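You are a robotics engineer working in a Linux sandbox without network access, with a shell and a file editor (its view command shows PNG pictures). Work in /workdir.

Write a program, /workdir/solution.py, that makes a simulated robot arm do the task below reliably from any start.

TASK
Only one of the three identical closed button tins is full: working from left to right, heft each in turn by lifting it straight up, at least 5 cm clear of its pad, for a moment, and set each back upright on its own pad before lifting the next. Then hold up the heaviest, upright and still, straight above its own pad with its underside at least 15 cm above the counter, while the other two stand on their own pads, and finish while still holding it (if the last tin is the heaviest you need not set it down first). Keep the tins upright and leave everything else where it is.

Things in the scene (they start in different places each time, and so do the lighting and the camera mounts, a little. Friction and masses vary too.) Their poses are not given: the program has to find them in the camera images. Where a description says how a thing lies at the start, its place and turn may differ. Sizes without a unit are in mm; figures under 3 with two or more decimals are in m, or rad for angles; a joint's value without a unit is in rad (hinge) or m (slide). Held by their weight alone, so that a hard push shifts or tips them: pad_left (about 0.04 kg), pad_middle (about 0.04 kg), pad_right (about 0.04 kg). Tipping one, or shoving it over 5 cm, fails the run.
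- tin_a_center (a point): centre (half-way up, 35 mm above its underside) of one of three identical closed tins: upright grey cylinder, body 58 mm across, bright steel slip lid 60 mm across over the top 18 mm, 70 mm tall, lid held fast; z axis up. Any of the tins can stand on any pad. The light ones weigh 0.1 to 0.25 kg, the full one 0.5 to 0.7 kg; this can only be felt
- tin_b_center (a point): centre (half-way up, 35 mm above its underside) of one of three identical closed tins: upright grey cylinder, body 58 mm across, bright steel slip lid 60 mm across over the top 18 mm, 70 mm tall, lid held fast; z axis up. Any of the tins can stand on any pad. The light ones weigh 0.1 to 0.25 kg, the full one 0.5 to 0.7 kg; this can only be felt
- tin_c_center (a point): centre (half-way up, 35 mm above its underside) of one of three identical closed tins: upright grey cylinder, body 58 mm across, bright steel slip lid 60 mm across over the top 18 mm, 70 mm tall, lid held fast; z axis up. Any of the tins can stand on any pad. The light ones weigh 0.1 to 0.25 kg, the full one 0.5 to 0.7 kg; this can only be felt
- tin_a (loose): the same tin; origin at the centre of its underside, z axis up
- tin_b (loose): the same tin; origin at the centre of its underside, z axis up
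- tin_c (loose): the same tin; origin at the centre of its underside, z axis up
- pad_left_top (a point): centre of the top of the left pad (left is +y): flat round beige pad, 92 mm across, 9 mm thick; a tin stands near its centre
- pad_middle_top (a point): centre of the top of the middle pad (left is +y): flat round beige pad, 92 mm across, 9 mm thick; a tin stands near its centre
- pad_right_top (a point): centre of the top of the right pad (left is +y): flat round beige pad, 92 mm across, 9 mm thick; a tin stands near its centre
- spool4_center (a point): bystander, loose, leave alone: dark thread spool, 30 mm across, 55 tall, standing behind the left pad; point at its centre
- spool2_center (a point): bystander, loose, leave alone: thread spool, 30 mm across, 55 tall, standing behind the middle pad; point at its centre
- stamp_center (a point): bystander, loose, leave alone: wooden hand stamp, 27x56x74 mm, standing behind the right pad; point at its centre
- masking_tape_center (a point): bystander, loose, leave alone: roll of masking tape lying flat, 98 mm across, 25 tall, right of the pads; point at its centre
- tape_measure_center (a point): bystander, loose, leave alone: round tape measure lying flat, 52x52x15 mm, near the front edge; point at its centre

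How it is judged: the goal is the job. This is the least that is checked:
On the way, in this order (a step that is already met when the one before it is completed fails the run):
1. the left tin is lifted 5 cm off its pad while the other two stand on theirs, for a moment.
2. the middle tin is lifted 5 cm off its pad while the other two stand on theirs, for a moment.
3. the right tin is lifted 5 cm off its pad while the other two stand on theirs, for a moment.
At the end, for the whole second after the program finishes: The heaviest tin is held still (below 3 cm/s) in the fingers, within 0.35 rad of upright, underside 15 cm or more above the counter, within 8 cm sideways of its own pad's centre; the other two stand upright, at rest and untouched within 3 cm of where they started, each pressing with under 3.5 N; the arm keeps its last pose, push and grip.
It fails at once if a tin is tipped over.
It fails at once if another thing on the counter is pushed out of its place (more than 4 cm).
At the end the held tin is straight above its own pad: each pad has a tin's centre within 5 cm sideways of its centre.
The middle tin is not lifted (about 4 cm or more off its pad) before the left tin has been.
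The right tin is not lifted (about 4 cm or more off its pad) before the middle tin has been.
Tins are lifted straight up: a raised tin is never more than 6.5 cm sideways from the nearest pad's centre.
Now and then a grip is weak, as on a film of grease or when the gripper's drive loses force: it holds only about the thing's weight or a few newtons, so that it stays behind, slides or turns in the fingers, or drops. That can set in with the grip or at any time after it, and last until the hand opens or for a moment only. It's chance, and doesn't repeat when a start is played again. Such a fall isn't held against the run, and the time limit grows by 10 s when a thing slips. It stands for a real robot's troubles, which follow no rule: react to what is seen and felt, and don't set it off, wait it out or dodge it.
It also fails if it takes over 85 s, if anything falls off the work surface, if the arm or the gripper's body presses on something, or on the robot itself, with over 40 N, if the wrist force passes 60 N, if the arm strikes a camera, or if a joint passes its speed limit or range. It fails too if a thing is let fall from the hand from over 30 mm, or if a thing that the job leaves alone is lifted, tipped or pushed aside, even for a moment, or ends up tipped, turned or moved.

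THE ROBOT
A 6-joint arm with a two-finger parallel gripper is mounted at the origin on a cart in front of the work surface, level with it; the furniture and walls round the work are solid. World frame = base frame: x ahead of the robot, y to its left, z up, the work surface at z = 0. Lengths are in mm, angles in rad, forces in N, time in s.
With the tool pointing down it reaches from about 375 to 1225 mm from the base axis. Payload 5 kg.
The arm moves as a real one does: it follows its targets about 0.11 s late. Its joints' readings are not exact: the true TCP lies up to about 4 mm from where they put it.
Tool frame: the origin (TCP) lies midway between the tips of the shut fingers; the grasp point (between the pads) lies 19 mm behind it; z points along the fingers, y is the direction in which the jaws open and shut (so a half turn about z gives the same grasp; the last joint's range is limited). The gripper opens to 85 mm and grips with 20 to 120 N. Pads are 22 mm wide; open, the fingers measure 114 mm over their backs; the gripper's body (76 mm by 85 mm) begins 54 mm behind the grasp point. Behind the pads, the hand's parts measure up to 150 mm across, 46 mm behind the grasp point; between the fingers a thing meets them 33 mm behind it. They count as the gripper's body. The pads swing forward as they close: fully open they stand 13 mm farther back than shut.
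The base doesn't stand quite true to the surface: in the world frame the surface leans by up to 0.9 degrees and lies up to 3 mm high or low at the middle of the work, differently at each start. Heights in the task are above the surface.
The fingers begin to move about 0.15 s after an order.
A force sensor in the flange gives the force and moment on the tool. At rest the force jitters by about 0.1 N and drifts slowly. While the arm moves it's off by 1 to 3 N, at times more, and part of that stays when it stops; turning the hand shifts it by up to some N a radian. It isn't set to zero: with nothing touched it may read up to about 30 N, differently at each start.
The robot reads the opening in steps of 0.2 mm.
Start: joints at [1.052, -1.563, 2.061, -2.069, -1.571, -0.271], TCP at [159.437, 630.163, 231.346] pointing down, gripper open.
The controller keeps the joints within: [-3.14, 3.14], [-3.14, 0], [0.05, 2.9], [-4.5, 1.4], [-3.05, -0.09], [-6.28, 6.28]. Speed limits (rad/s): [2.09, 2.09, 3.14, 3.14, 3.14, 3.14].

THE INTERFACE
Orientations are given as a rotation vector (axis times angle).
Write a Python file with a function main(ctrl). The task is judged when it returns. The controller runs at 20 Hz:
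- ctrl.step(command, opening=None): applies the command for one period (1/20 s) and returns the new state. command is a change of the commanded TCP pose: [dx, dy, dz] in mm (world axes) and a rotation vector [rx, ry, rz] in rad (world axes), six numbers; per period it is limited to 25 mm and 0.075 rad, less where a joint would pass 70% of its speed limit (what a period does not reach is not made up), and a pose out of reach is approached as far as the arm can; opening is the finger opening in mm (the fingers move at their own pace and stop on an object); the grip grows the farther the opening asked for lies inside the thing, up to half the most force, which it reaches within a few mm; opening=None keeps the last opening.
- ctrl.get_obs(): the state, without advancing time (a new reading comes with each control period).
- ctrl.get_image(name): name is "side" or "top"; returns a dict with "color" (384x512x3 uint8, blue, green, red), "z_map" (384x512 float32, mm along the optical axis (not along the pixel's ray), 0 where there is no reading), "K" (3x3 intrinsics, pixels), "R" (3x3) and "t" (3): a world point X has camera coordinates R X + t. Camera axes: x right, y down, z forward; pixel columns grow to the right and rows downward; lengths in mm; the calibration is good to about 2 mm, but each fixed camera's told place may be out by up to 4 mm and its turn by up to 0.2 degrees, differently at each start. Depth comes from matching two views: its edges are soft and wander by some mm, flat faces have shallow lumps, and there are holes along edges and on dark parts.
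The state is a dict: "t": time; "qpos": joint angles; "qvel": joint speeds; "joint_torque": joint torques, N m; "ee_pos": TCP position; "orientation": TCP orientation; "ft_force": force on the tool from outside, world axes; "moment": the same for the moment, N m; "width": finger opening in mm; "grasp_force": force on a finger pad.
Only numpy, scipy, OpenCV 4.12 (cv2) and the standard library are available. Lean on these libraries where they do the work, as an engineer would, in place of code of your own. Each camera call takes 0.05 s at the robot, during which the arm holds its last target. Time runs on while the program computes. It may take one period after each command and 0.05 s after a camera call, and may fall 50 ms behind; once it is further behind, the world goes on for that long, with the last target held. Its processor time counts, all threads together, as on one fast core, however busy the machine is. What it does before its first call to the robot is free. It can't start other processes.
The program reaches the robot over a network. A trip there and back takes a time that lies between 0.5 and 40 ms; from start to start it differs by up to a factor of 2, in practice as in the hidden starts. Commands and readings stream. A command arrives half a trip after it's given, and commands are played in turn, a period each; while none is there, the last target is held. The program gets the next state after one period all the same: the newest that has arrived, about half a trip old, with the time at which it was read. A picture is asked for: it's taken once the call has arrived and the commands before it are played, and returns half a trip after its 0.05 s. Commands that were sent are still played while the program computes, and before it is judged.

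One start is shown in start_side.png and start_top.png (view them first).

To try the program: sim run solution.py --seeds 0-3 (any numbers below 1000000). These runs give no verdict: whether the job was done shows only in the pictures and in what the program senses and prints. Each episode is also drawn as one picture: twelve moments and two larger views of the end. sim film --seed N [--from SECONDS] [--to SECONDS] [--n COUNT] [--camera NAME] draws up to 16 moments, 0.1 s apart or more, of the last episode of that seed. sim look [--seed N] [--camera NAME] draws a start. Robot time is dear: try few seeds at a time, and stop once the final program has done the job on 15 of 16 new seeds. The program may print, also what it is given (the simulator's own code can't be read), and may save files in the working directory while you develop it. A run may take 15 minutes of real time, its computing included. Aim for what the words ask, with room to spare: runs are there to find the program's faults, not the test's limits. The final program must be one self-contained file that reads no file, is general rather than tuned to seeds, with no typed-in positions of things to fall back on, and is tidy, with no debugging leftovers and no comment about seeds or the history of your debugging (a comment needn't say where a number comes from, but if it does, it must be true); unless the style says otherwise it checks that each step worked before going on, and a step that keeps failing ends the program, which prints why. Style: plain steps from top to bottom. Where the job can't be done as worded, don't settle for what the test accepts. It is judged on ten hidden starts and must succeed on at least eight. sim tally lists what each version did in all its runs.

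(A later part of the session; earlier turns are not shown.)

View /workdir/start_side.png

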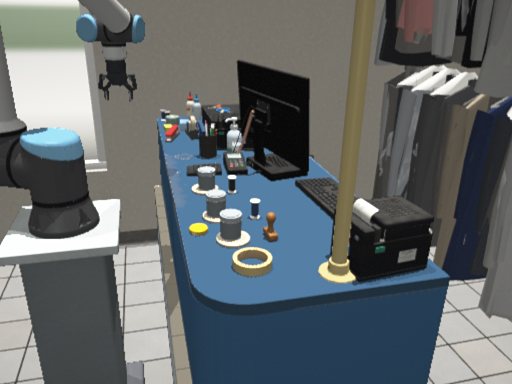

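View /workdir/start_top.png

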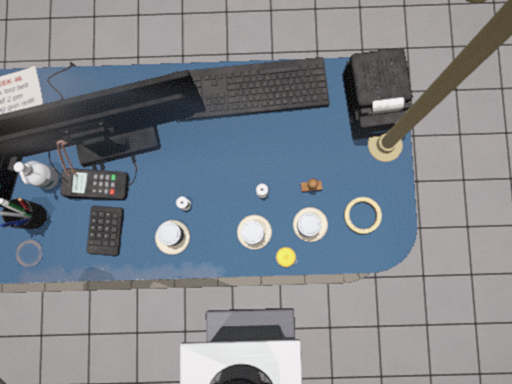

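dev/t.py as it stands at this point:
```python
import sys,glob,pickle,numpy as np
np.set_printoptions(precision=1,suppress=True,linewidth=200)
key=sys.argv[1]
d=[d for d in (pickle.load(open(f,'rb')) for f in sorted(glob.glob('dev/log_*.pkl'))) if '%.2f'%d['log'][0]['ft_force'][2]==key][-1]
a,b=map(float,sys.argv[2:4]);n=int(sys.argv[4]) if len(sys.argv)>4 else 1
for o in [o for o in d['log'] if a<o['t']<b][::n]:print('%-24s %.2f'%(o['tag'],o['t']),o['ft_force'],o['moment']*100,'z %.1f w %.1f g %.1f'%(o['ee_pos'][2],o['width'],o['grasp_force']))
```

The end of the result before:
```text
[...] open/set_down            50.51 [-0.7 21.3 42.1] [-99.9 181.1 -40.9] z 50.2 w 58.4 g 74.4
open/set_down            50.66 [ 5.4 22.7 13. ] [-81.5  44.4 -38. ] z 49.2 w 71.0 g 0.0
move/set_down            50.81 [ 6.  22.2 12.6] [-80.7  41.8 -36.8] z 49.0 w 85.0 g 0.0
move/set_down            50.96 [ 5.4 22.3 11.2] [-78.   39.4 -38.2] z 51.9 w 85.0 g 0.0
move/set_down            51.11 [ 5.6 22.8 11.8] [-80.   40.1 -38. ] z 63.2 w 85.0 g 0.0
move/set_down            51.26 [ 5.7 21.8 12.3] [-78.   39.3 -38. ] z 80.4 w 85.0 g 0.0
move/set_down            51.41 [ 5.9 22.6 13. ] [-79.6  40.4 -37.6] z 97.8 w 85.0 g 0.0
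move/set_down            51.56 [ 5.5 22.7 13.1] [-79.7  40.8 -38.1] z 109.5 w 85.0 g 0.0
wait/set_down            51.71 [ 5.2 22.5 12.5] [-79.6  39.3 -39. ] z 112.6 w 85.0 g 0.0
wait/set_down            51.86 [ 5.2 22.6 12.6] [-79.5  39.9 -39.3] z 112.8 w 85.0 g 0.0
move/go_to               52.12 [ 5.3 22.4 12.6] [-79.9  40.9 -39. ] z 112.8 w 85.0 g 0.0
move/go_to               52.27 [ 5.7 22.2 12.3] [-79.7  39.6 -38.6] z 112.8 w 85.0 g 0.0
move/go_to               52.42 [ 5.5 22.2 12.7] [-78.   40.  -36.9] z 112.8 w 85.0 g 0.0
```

```bash
cd /workdir; sim film --seed 12 --from 7.8 --to 9.3 --n 16; python3 dev/t.py -4.17 7.6 9.5
```

View /workdir/pics/film_32_12.png

```text
picture: /workdir/pics/part_0_12.png
move/raise_and_feel      7.62 [ 4.8 17.3 -5.1] [-91.5  29.    3.9] z 58.8 w 58.6 g 64.4
move/raise_and_feel      7.67 [ 5.2 17.1 -6.5] [-95.8  31.3   2.6] z 63.9 w 58.6 g 64.4
move/raise_and_feel      7.72 [ 4.9 17.5 -6.3] [-94.2  26.6   6. ] z 69.3 w 58.6 g 64.4
move/raise_and_feel      7.77 [ 6.  17.4 -6.1] [-95.1  31.1   3.3] z 74.8 w 58.6 g 64.4
move/raise_and_feel      7.82 [ 5.5 18.1 -6.4] [-95.8  30.7   3.1] z 80.4 w 58.6 g 64.4
move/raise_and_feel      7.87 [ 6.1 17.8 -6.4] [-95.8  30.6   3.4] z 85.8 w 58.6 g 64.4
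move/raise_and_feel      7.92 [ 5.3 17.3 -5.5] [-93.   30.7   3.5] z 91.0 w 58.6 g 64.4
move/raise_and_feel      7.97 [ 5.1 17.9 -5.6] [-95.8  30.1   4.2] z 95.8 w 58.6 g 64.4
move/raise_and_feel      8.47 [ 5.7 17.5 -5.6] [-95.8  29.6   2.7] z 104.6 w 52.8 g 0.0
move/set_down            8.52 [ 5.5 17.6 -4.8] [-97.4  34.    2.9] z 105.4 w 50.2 g 0.0
wait/set_down            8.57 [ 5.4 17.9 -4.2] [-96.4  28.4   4.2] z 106.2 w 50.0 g 0.0
wait/set_down            8.62 [ 5.2 18.  -4.4] [-96.6  28.1   5.7] z 106.4 w 50.0 g 0.0
wait/set_down            8.67 [ 5.1 17.8 -4.4] [-95.9  29.4   4.7] z 106.5 w 50.0 g 0.0
open/set_down            8.72 [ 5.2 18.  -4.4] [-96.4  29.1   4.8] z 106.4 w 50.0 g 0.0
open/set_down            8.77 [ 5.2 17.8 -4.5] [-95.9  29.    4.1] z 106.4 w 50.0 g 0.0
open/set_down            8.82 [ 5.2 18.  -4.2] [-95.6  29.3   4.7] z 106.4 w 50.0 g 0.0
open/set_down            8.87 [ 5.  17.8 -4.4] [-95.8  29.3   4.3] z 106.4 w 55.9 g 0.0
open/set_down            8.92 [ 5.  17.7 -4.4] [-95.4  28.7   4.8] z 106.4 w 63.0 g 0.0
open/set_down            8.97 [ 5.  17.9 -4.3] [-95.8  29.1   4.6] z 106.4 w 70.2 g 0.0
open/set_down            9.02 [ 5.2 17.9 -4.1] [-96.1  29.    4.4] z 106.4 w 76.8 g 0.0
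open/set_down            9.07 [ 5.  18.2 -4. ] [-96.4  28.7   5.1] z 106.4 w 83.5 g 0.0
move/set_down            9.12 [ 5.2 17.9 -4.3] [-95.8  28.5   4.6] z 106.4 w 85.0 g 0.0
move/set_down            9.17 [ 5.3 17.8 -4.4] [-95.7  28.4   4.2] z 106.4 w 85.0 g 0.0
move/set_down            9.22 [ 5.2 17.7 -4.2] [-94.6  28.6   4. ] z 106.5 w 85.0 g 0.0
move/set_down            9.27 [ 5.4 17.7 -4.2] [-94.1  28.7   4.5] z 106.6 w 85.0 g 0.0
move/set_down            9.32 [ 5.4 17.5 -4. ] [-93.2  28.6   4. ] z 106.7 w 85.0 g 0.0
move/set_down            9.37 [ 5.2 17.7 -4.5] [-93.5  28.6   4. ] z 106.8 w 85.0 g 0.0
move/set_down            9.42 [ 5.1 17.5 -4.3] [-94.2  29.4   3.9] z 107.0 w 85.0 g 0.0
move/set_down            9.47 [ 5.2 17.3 -4.1] [-93.2  29.5   4.2] z 107.1 w 85.0 g 0.0
```

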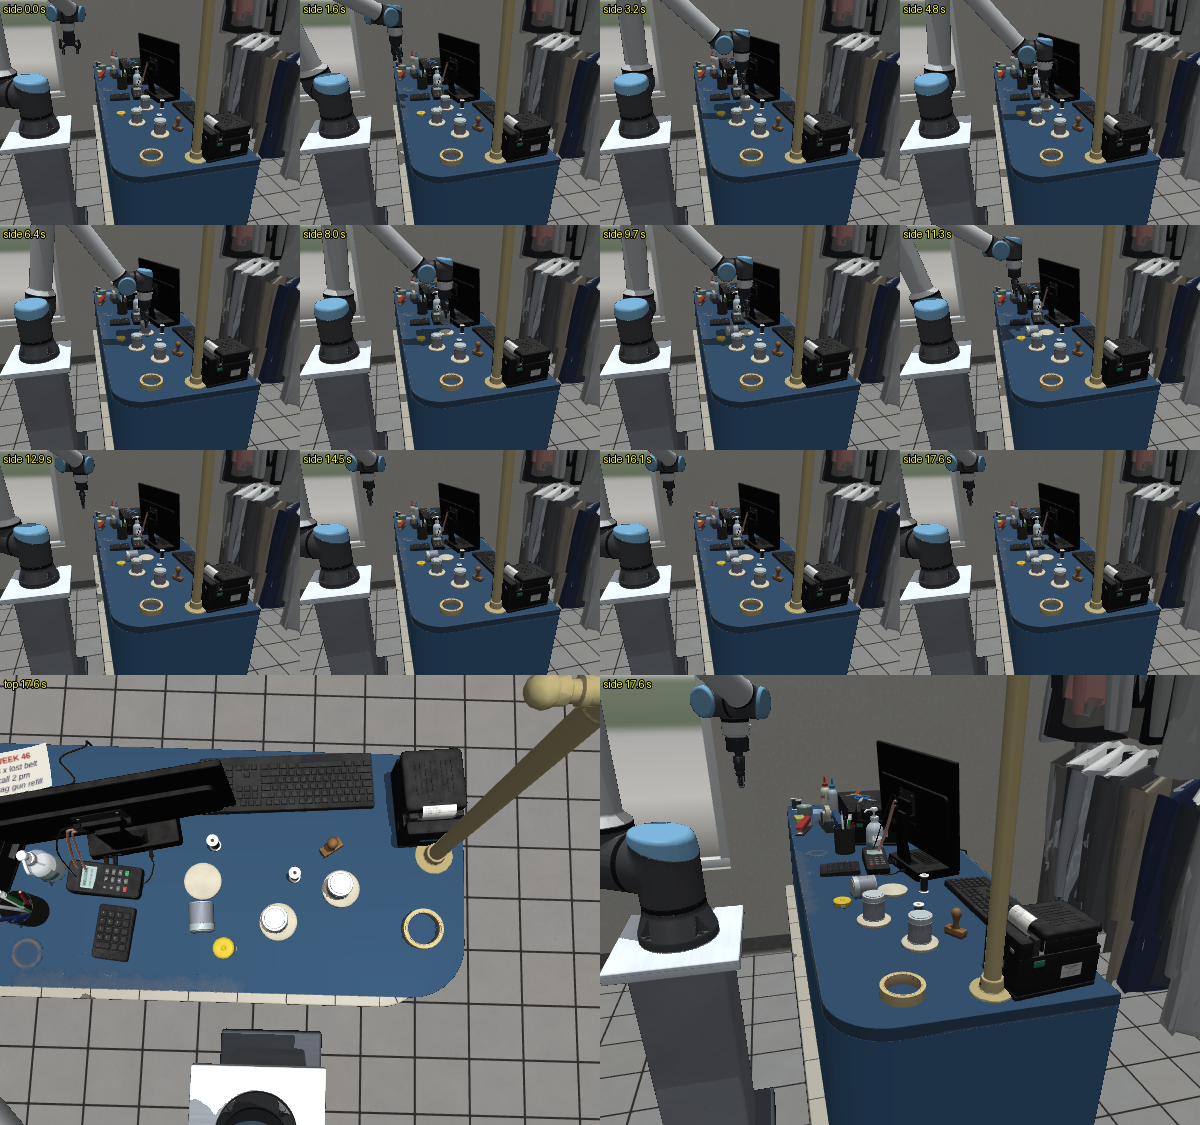

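View /workdir/pics/part_0_12.png

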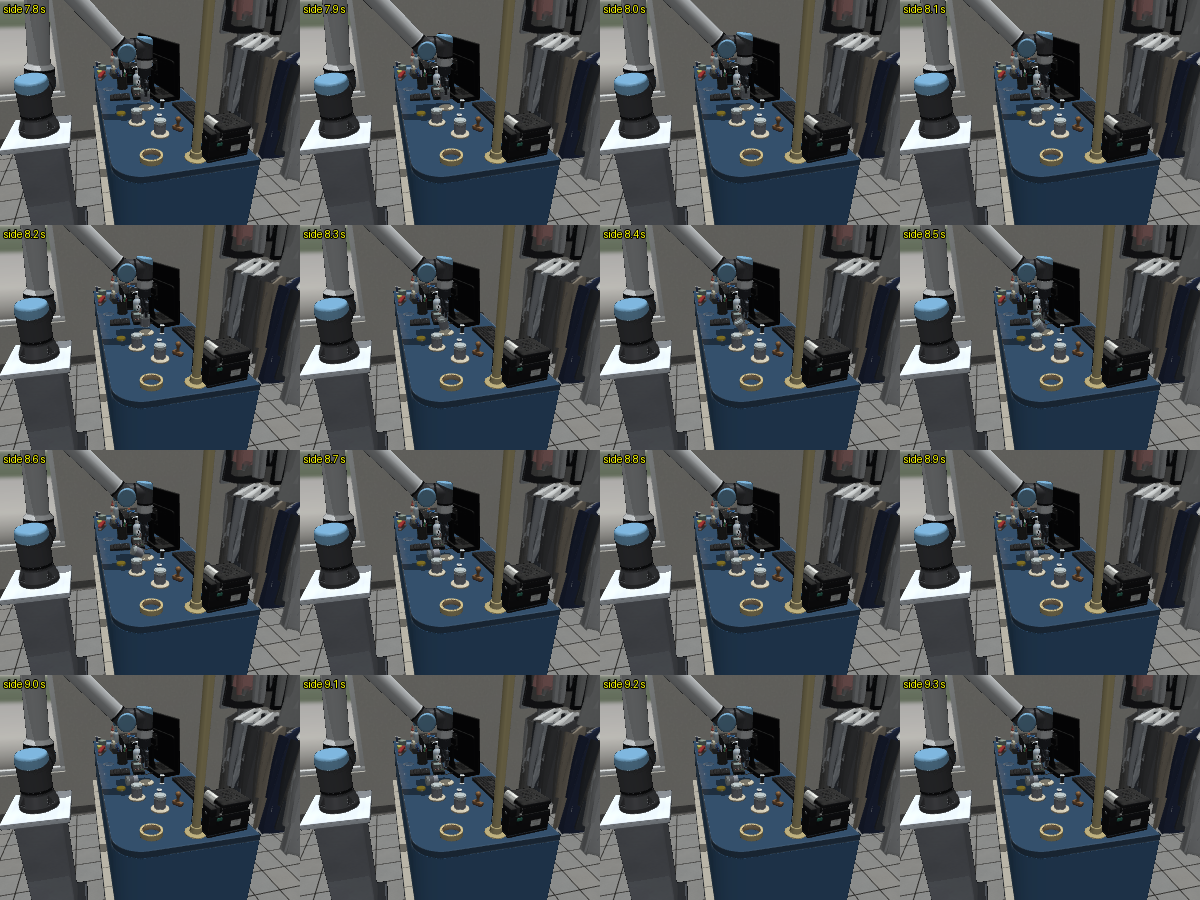

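```bash
cd /workdir; sed -i 's/(95,185,1e9)/(48,1e9,1e9)/; s/N\[0\]==2 and/N[0]==1 and/' dev/drop.py; sim run dev/drop.py --seeds 12; sim run solution.py --seeds 100-107
```

```text
seed 12: ran (63.59 s)
  peaks (forces smoothed over 0.04 s; joint_speed as a share of its limit): {'wrist_N': 32.08, 'joint_speed': 0.33}
  printed:
      0.0      lid_from_side [-6.7  1.9 -1.4]
      0.0      lid_from_side [-3.8  0.4 -2.4]
      0.0      lid_from_side [-4.6 -0.5 -5.5]
      0.0      choose_yaw (0, [[578.0, 155.0, 77.0], [492.0, -26.0, 78.0], [577.0, -175.0, 79.0]])
      7.5 TEST DROP
      9.5      underside_from_side [ -6.8   3.5 -17.7]
     12.6 left tin: slipped
     12.6 left tin: not where it was, moving aside to look
     16.5      lid_from_side [-5.2  0.9 -1.6]
     16.5      lid_from_side [-3.9  0.9 -2.7]
     16.5      lid_from_side [-5.2 -1.  -4.6]
     25.5      underside_from_side [1.3 3.5 3.1]
     30.8      lid_from_side [ 0.2  4.  -0.8]
     30.8 left tin: 1.58 N
     37.4      underside_from_side [-0.9  6.3  2.7]
     42.7      lid_from_side [0.1 5.3 0.1]
     42.7 middle tin: 2.66 N
     49.2      underside_from_side [0.6 5.6 5.2]
     54.5      lid_from_side [0.7 6.7 0.2]
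     54.5 right tin: 5.52 N
     62.1      underside_from_side [-0.  -1.4  2.1]
     62.3 holding up the right tin (5.36 N)
    first Fz -4.17
seed 12 drawn, picture: /workdir/pics/film_33_12.png
1 run
seed 100: ran (47.76 s, 0.06 s of it while the program computed)
  peaks (forces smoothed over 0.04 s; joint_speed as a share of its limit): {'wrist_N': 13.16, 'joint_speed': 0.33}
  printed:
    left tin: 1.96 N
    middle tin: 6.47 N
    right tin: 1.46 N
    holding up the middle tin (6.73 N)
seed 101: ran (48.13 s)
  peaks (forces smoothed over 0.04 s; joint_speed as a share of its limit): {'wrist_N': 11.05, 'joint_speed': 0.35}
  printed:
    left tin: 6.22 N
    middle tin: 1.37 N
    right tin: 1.34 N
    holding up the left tin (6.06 N)
seed 102: ran (46.91 s)
  peaks (forces smoothed over 0.04 s; joint_speed as a share of its limit): {'wrist_N': 14.9, 'joint_speed': 0.4}
  printed:
    left tin: 2.04 N
    middle tin: 1.52 N
    right tin: 6.40 N
    holding up the right tin (6.32 N)
seed 103: ran (46.69 s)
  peaks (forces smoothed over 0.04 s; joint_speed as a share of its limit): {'wrist_N': 12.94, 'joint_speed': 0.36}
  printed:
    left tin: 2.78 N
    middle tin: 2.40 N
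    right tin: 5.89 N
    holding up the right tin (6.20 N)
seed 104: ran (47.09 s)
  peaks (forces smoothed over 0.04 s; joint_speed as a share of its limit): {'wrist_N': 12.4, 'joint_speed': 0.37}
  printed:
    left tin: 1.89 N
    middle tin: 1.61 N
    right tin: 6.04 N
    holding up the right tin (6.07 N)
seed 105: ran (50.29 s)
  peaks (forces smoothed over 0.04 s; joint_speed as a share of its limit): {'wrist_N': 11.27, 'joint_speed': 0.34}
  printed:
    left tin: 6.25 N
    middle tin: 1.66 N
    right tin: the grip is weak, gripping again
    right tin: 1.71 N
    holding up the left tin (6.21 N)
seed 106: ran (48.46 s)
  peaks (forces smoothed over 0.04 s; joint_speed as a share of its limit): {'wrist_N': 9.59, 'joint_speed': 0.37}
  printed:
    left tin: 5.53 N
    middle tin: 1.86 N
    right tin: 1.68 N
    holding up the left tin (5.19 N)
seed 107: ran (47.11 s)
  peaks (forces smoothed over 0.04 s; joint_speed as a share of its limit): {'wrist_N': 14.72, 'joint_speed': 0.33}
  printed:
    left tin: 1.44 N
    middle tin: 5.47 N
    right tin: 1.68 N
    holding up the middle tin (6.24 N)
seed 100 drawn, picture: /workdir/pics/film_41_100.png
seed 101 drawn, picture: /workdir/pics/film_41_101.png
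seed 102 drawn, picture: /workdir/pics/film_41_102.png
seed 103 drawn, picture: /workdir/pics/film_41_103.png
seed 104 drawn, picture: /workdir/pics/film_41_104.png
seed 105 drawn, picture: /workdir/pics/film_41_105.png
seed 106 drawn, picture: /workdir/pics/film_41_106.png
seed 107 drawn, picture: /workdir/pics/film_41_107.png
8 run
```

```bash
cd /workdir; sim run solution.py --seeds 108-115 | grep -v drawn; python3 - <<'E'
import cv2,glob,numpy as np
for n,r in enumerate((range(100,108),range(108,116))):
    t=[]
    for s in r:
        i=cv2.imread(glob.glob(f'pics/film_*_{s}.png')[0])[675:]
        a=np.hstack([i[130:350,100:480],i[110:330,780:1040]]);a=cv2.resize(a,None,fx=1.3,fy=1.3);cv2.putText(a,str(s),(5,20),0,.7,(0,255,255),2);t.append(a)
    cv2.imwrite(f'dev/end{n}.png',np.vstack([np.hstack(t[k:k+2]) for k in range(0,8,2)]))
E
```

View /workdir/dev/end0.png

View /workdir/dev/end1.png

```text
seed 108: ran (47.04 s)
  peaks (forces smoothed over 0.04 s; joint_speed as a share of its limit): {'wrist_N': 10.21, 'joint_speed': 0.37}
  printed:
    left tin: 2.38 N
    middle tin: 1.71 N
    right tin: 6.59 N
    holding up the right tin (6.20 N)
seed 109: ran (48.86 s)
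  peaks (forces smoothed over 0.04 s; joint_speed as a share of its limit): {'wrist_N': 10.9, 'joint_speed': 0.36}
  printed:
    left tin: 7.09 N
    middle tin: 2.49 N
    right tin: 1.70 N
    holding up the left tin (7.03 N)
seed 110: ran (48.04 s)
  peaks (forces smoothed over 0.04 s; joint_speed as a share of its limit): {'wrist_N': 12.95, 'joint_speed': 0.34}
  printed:
    left tin: 2.13 N
    middle tin: 5.50 N
    right tin: 1.93 N
    holding up the middle tin (5.54 N)
seed 111: ran (49.65 s)
  peaks (forces smoothed over 0.04 s; joint_speed as a share of its limit): {'wrist_N': 10.98, 'joint_speed': 0.28}
  printed:
    left tin: 1.08 N
    middle tin: the grip is weak, gripping again
    middle tin: 1.64 N
    right tin: 5.59 N
    holding up the right tin (5.34 N)
seed 112: ran (48.54 s)
  peaks (forces smoothed over 0.04 s; joint_speed as a share of its limit): {'wrist_N': 12.86, 'joint_speed': 0.36}
  printed:
    left tin: 6.30 N
    middle tin: 1.31 N
    right tin: 1.75 N
    holding up the left tin (6.38 N)
seed 113: ran (47.82 s)
  peaks (forces smoothed over 0.04 s; joint_speed as a share of its limit): {'wrist_N': 12.15, 'joint_speed': 0.35}
  printed:
    left tin: 1.31 N
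    middle tin: 5.78 N
    right tin: 1.78 N
    holding up the middle tin (6.59 N)
seed 114: ran (51.08 s)
  peaks (forces smoothed over 0.04 s; joint_speed as a share of its limit): {'wrist_N': 15.1, 'joint_speed': 0.34}
  printed:
    left tin: 6.34 N
    middle tin: the grip is weak, gripping again
    middle tin: 2.33 N
    right tin: the grip is weak, gripping again
    right tin: 1.49 N
    holding up the left tin (6.11 N)
seed 115: ran (47.9 s)
  peaks (forces smoothed over 0.04 s; joint_speed as a share of its limit): {'wrist_N': 12.11, 'joint_speed': 0.36}
  printed:
    left tin: 1.92 N
    middle tin: 5.88 N
    right tin: 2.09 N
    holding up the middle tin (5.78 N)
8 run
```

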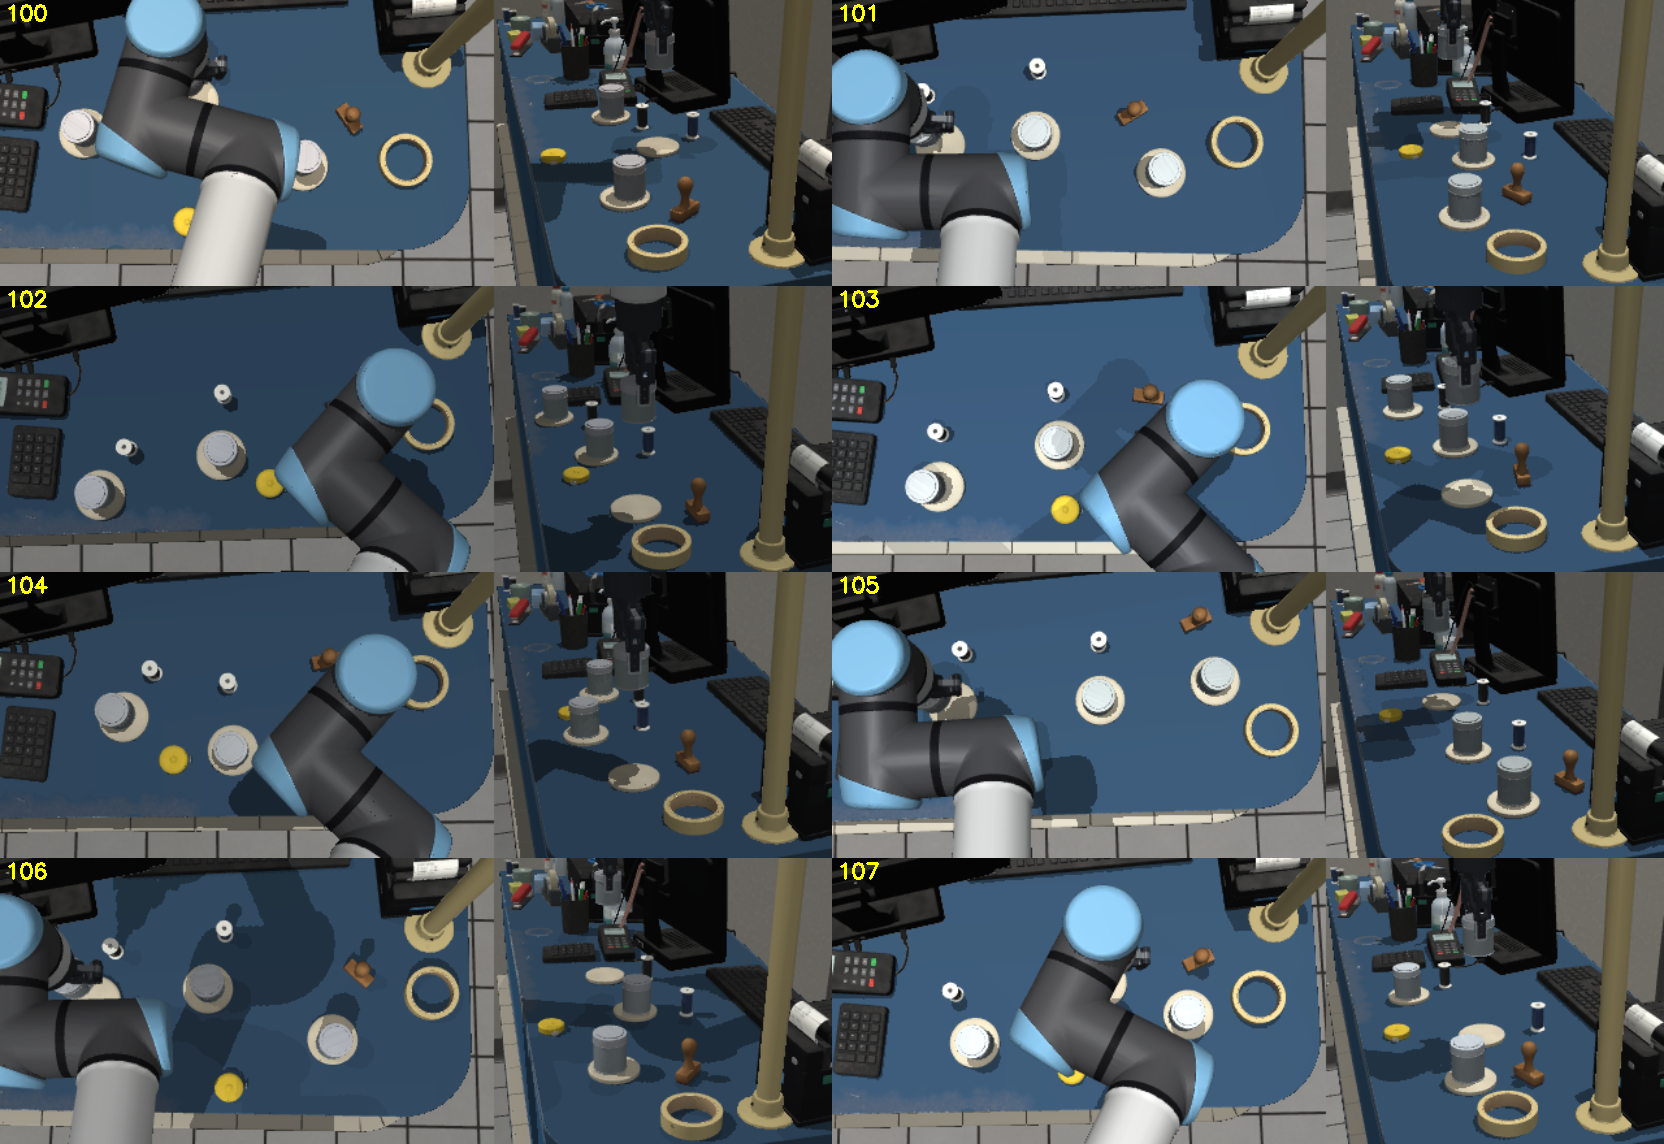

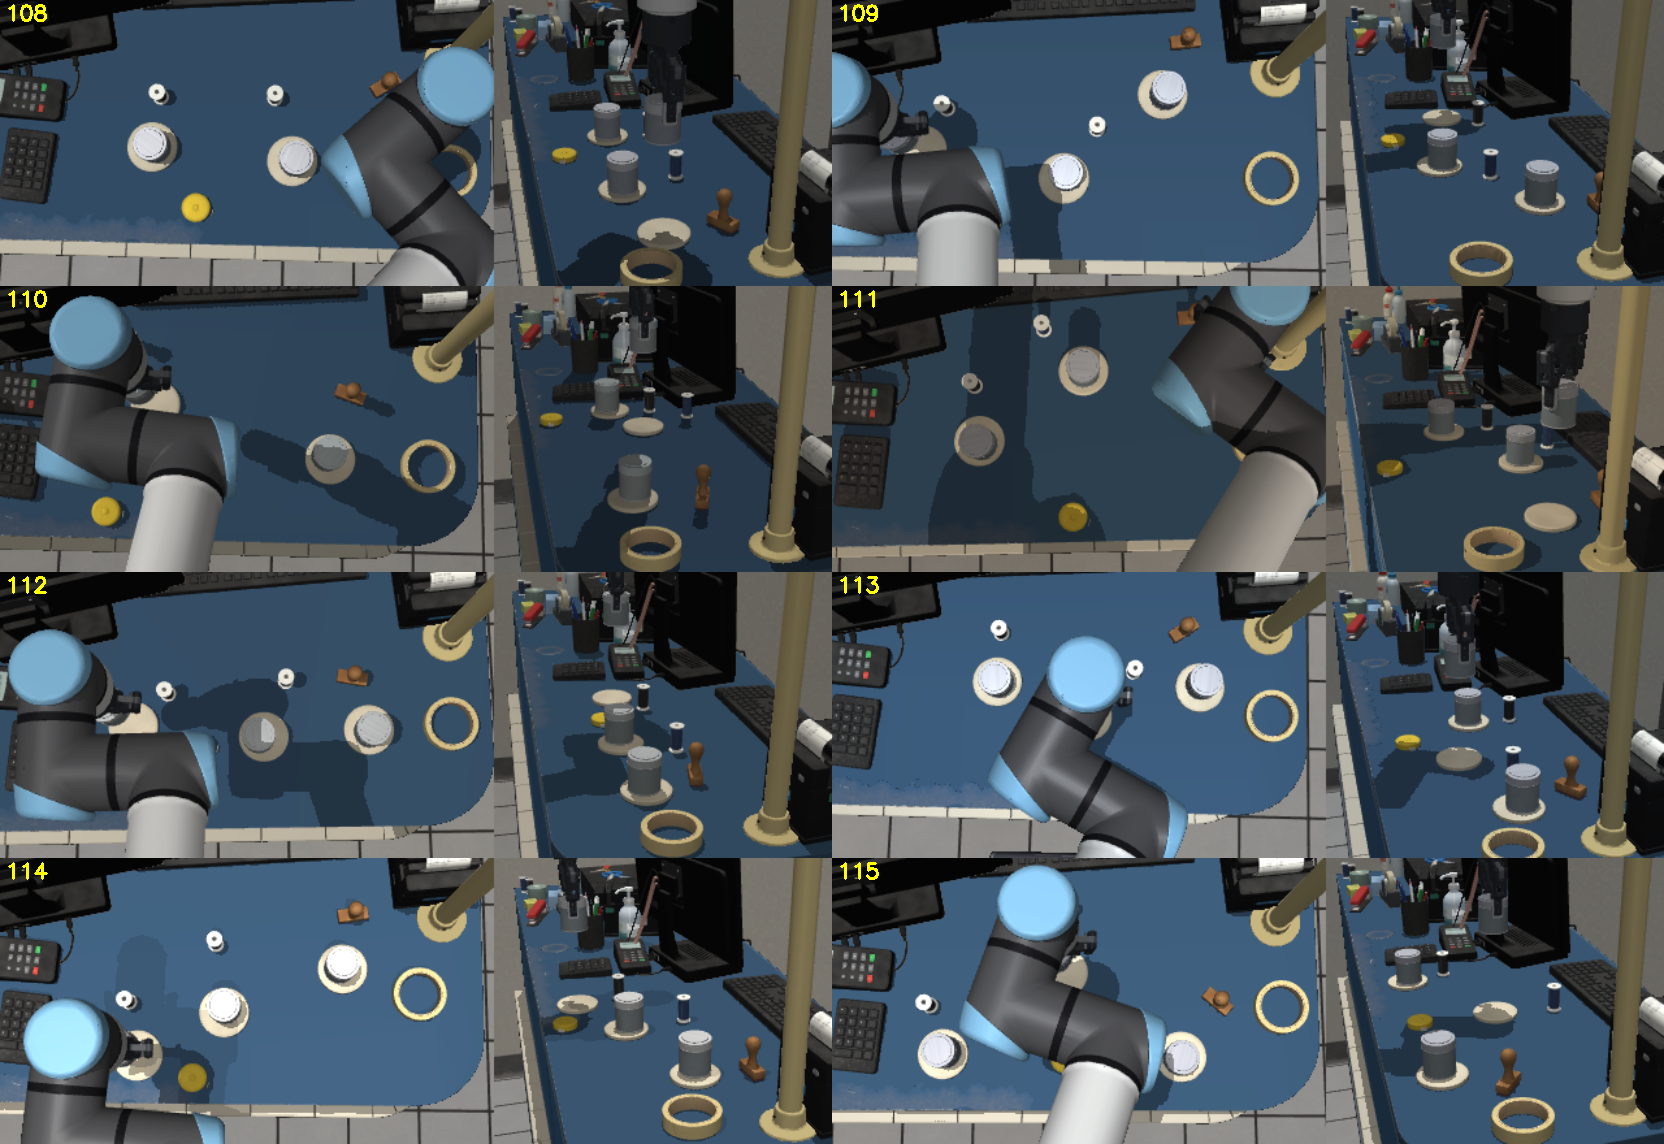

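```bash
cd /workdir; sim tally; grep -nE "open\(.+\)|pickle|seed|TODO|Placeholder" solution.py; wc -l solution.py
```

```text
version 1, dev/cap.py: 4 runs, on seeds 0-3; peak wrist force 0 N, highest fall 0 mm, largest shift of a thing to be left alone 0 mm
version 2, dev/exp.py: 3 runs, on seeds 0-2; peak wrist force 56 N, highest fall 0 mm, largest shift of a thing to be left alone 0 mm
version 3, dev/cap.py: 16 runs, on seeds 4-19; peak wrist force 0 N, highest fall 0 mm, largest shift of a thing to be left alone 0 mm
version 4, dev/logged.py: 4 runs, on seeds 0-3; peak wrist force 22 N, highest fall 0 mm, largest shift of a thing to be left alone 0 mm
version 5, dev/logged.py: 3 runs, on seeds 10-12; peak wrist force 30 N, highest fall 0 mm, largest shift of a thing to be left alone 0 mm
version 6, dev/drop.py: 2 runs, on seeds 11-12; peak wrist force 9 N, highest fall 51 mm, largest shift of a thing to be left alone 0 mm
version 7, dev/drop.py: 1 runs, on seeds 12; peak wrist force 32 N, highest fall 10 mm, largest shift of a thing to be left alone 0 mm
version 8, solution.py as it stands: 16 runs, on seeds 100-115; peak wrist force 15 N, highest fall 0 mm, largest shift of a thing to be left alone 0 mm
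271:    def open(self):
470 solution.py
```

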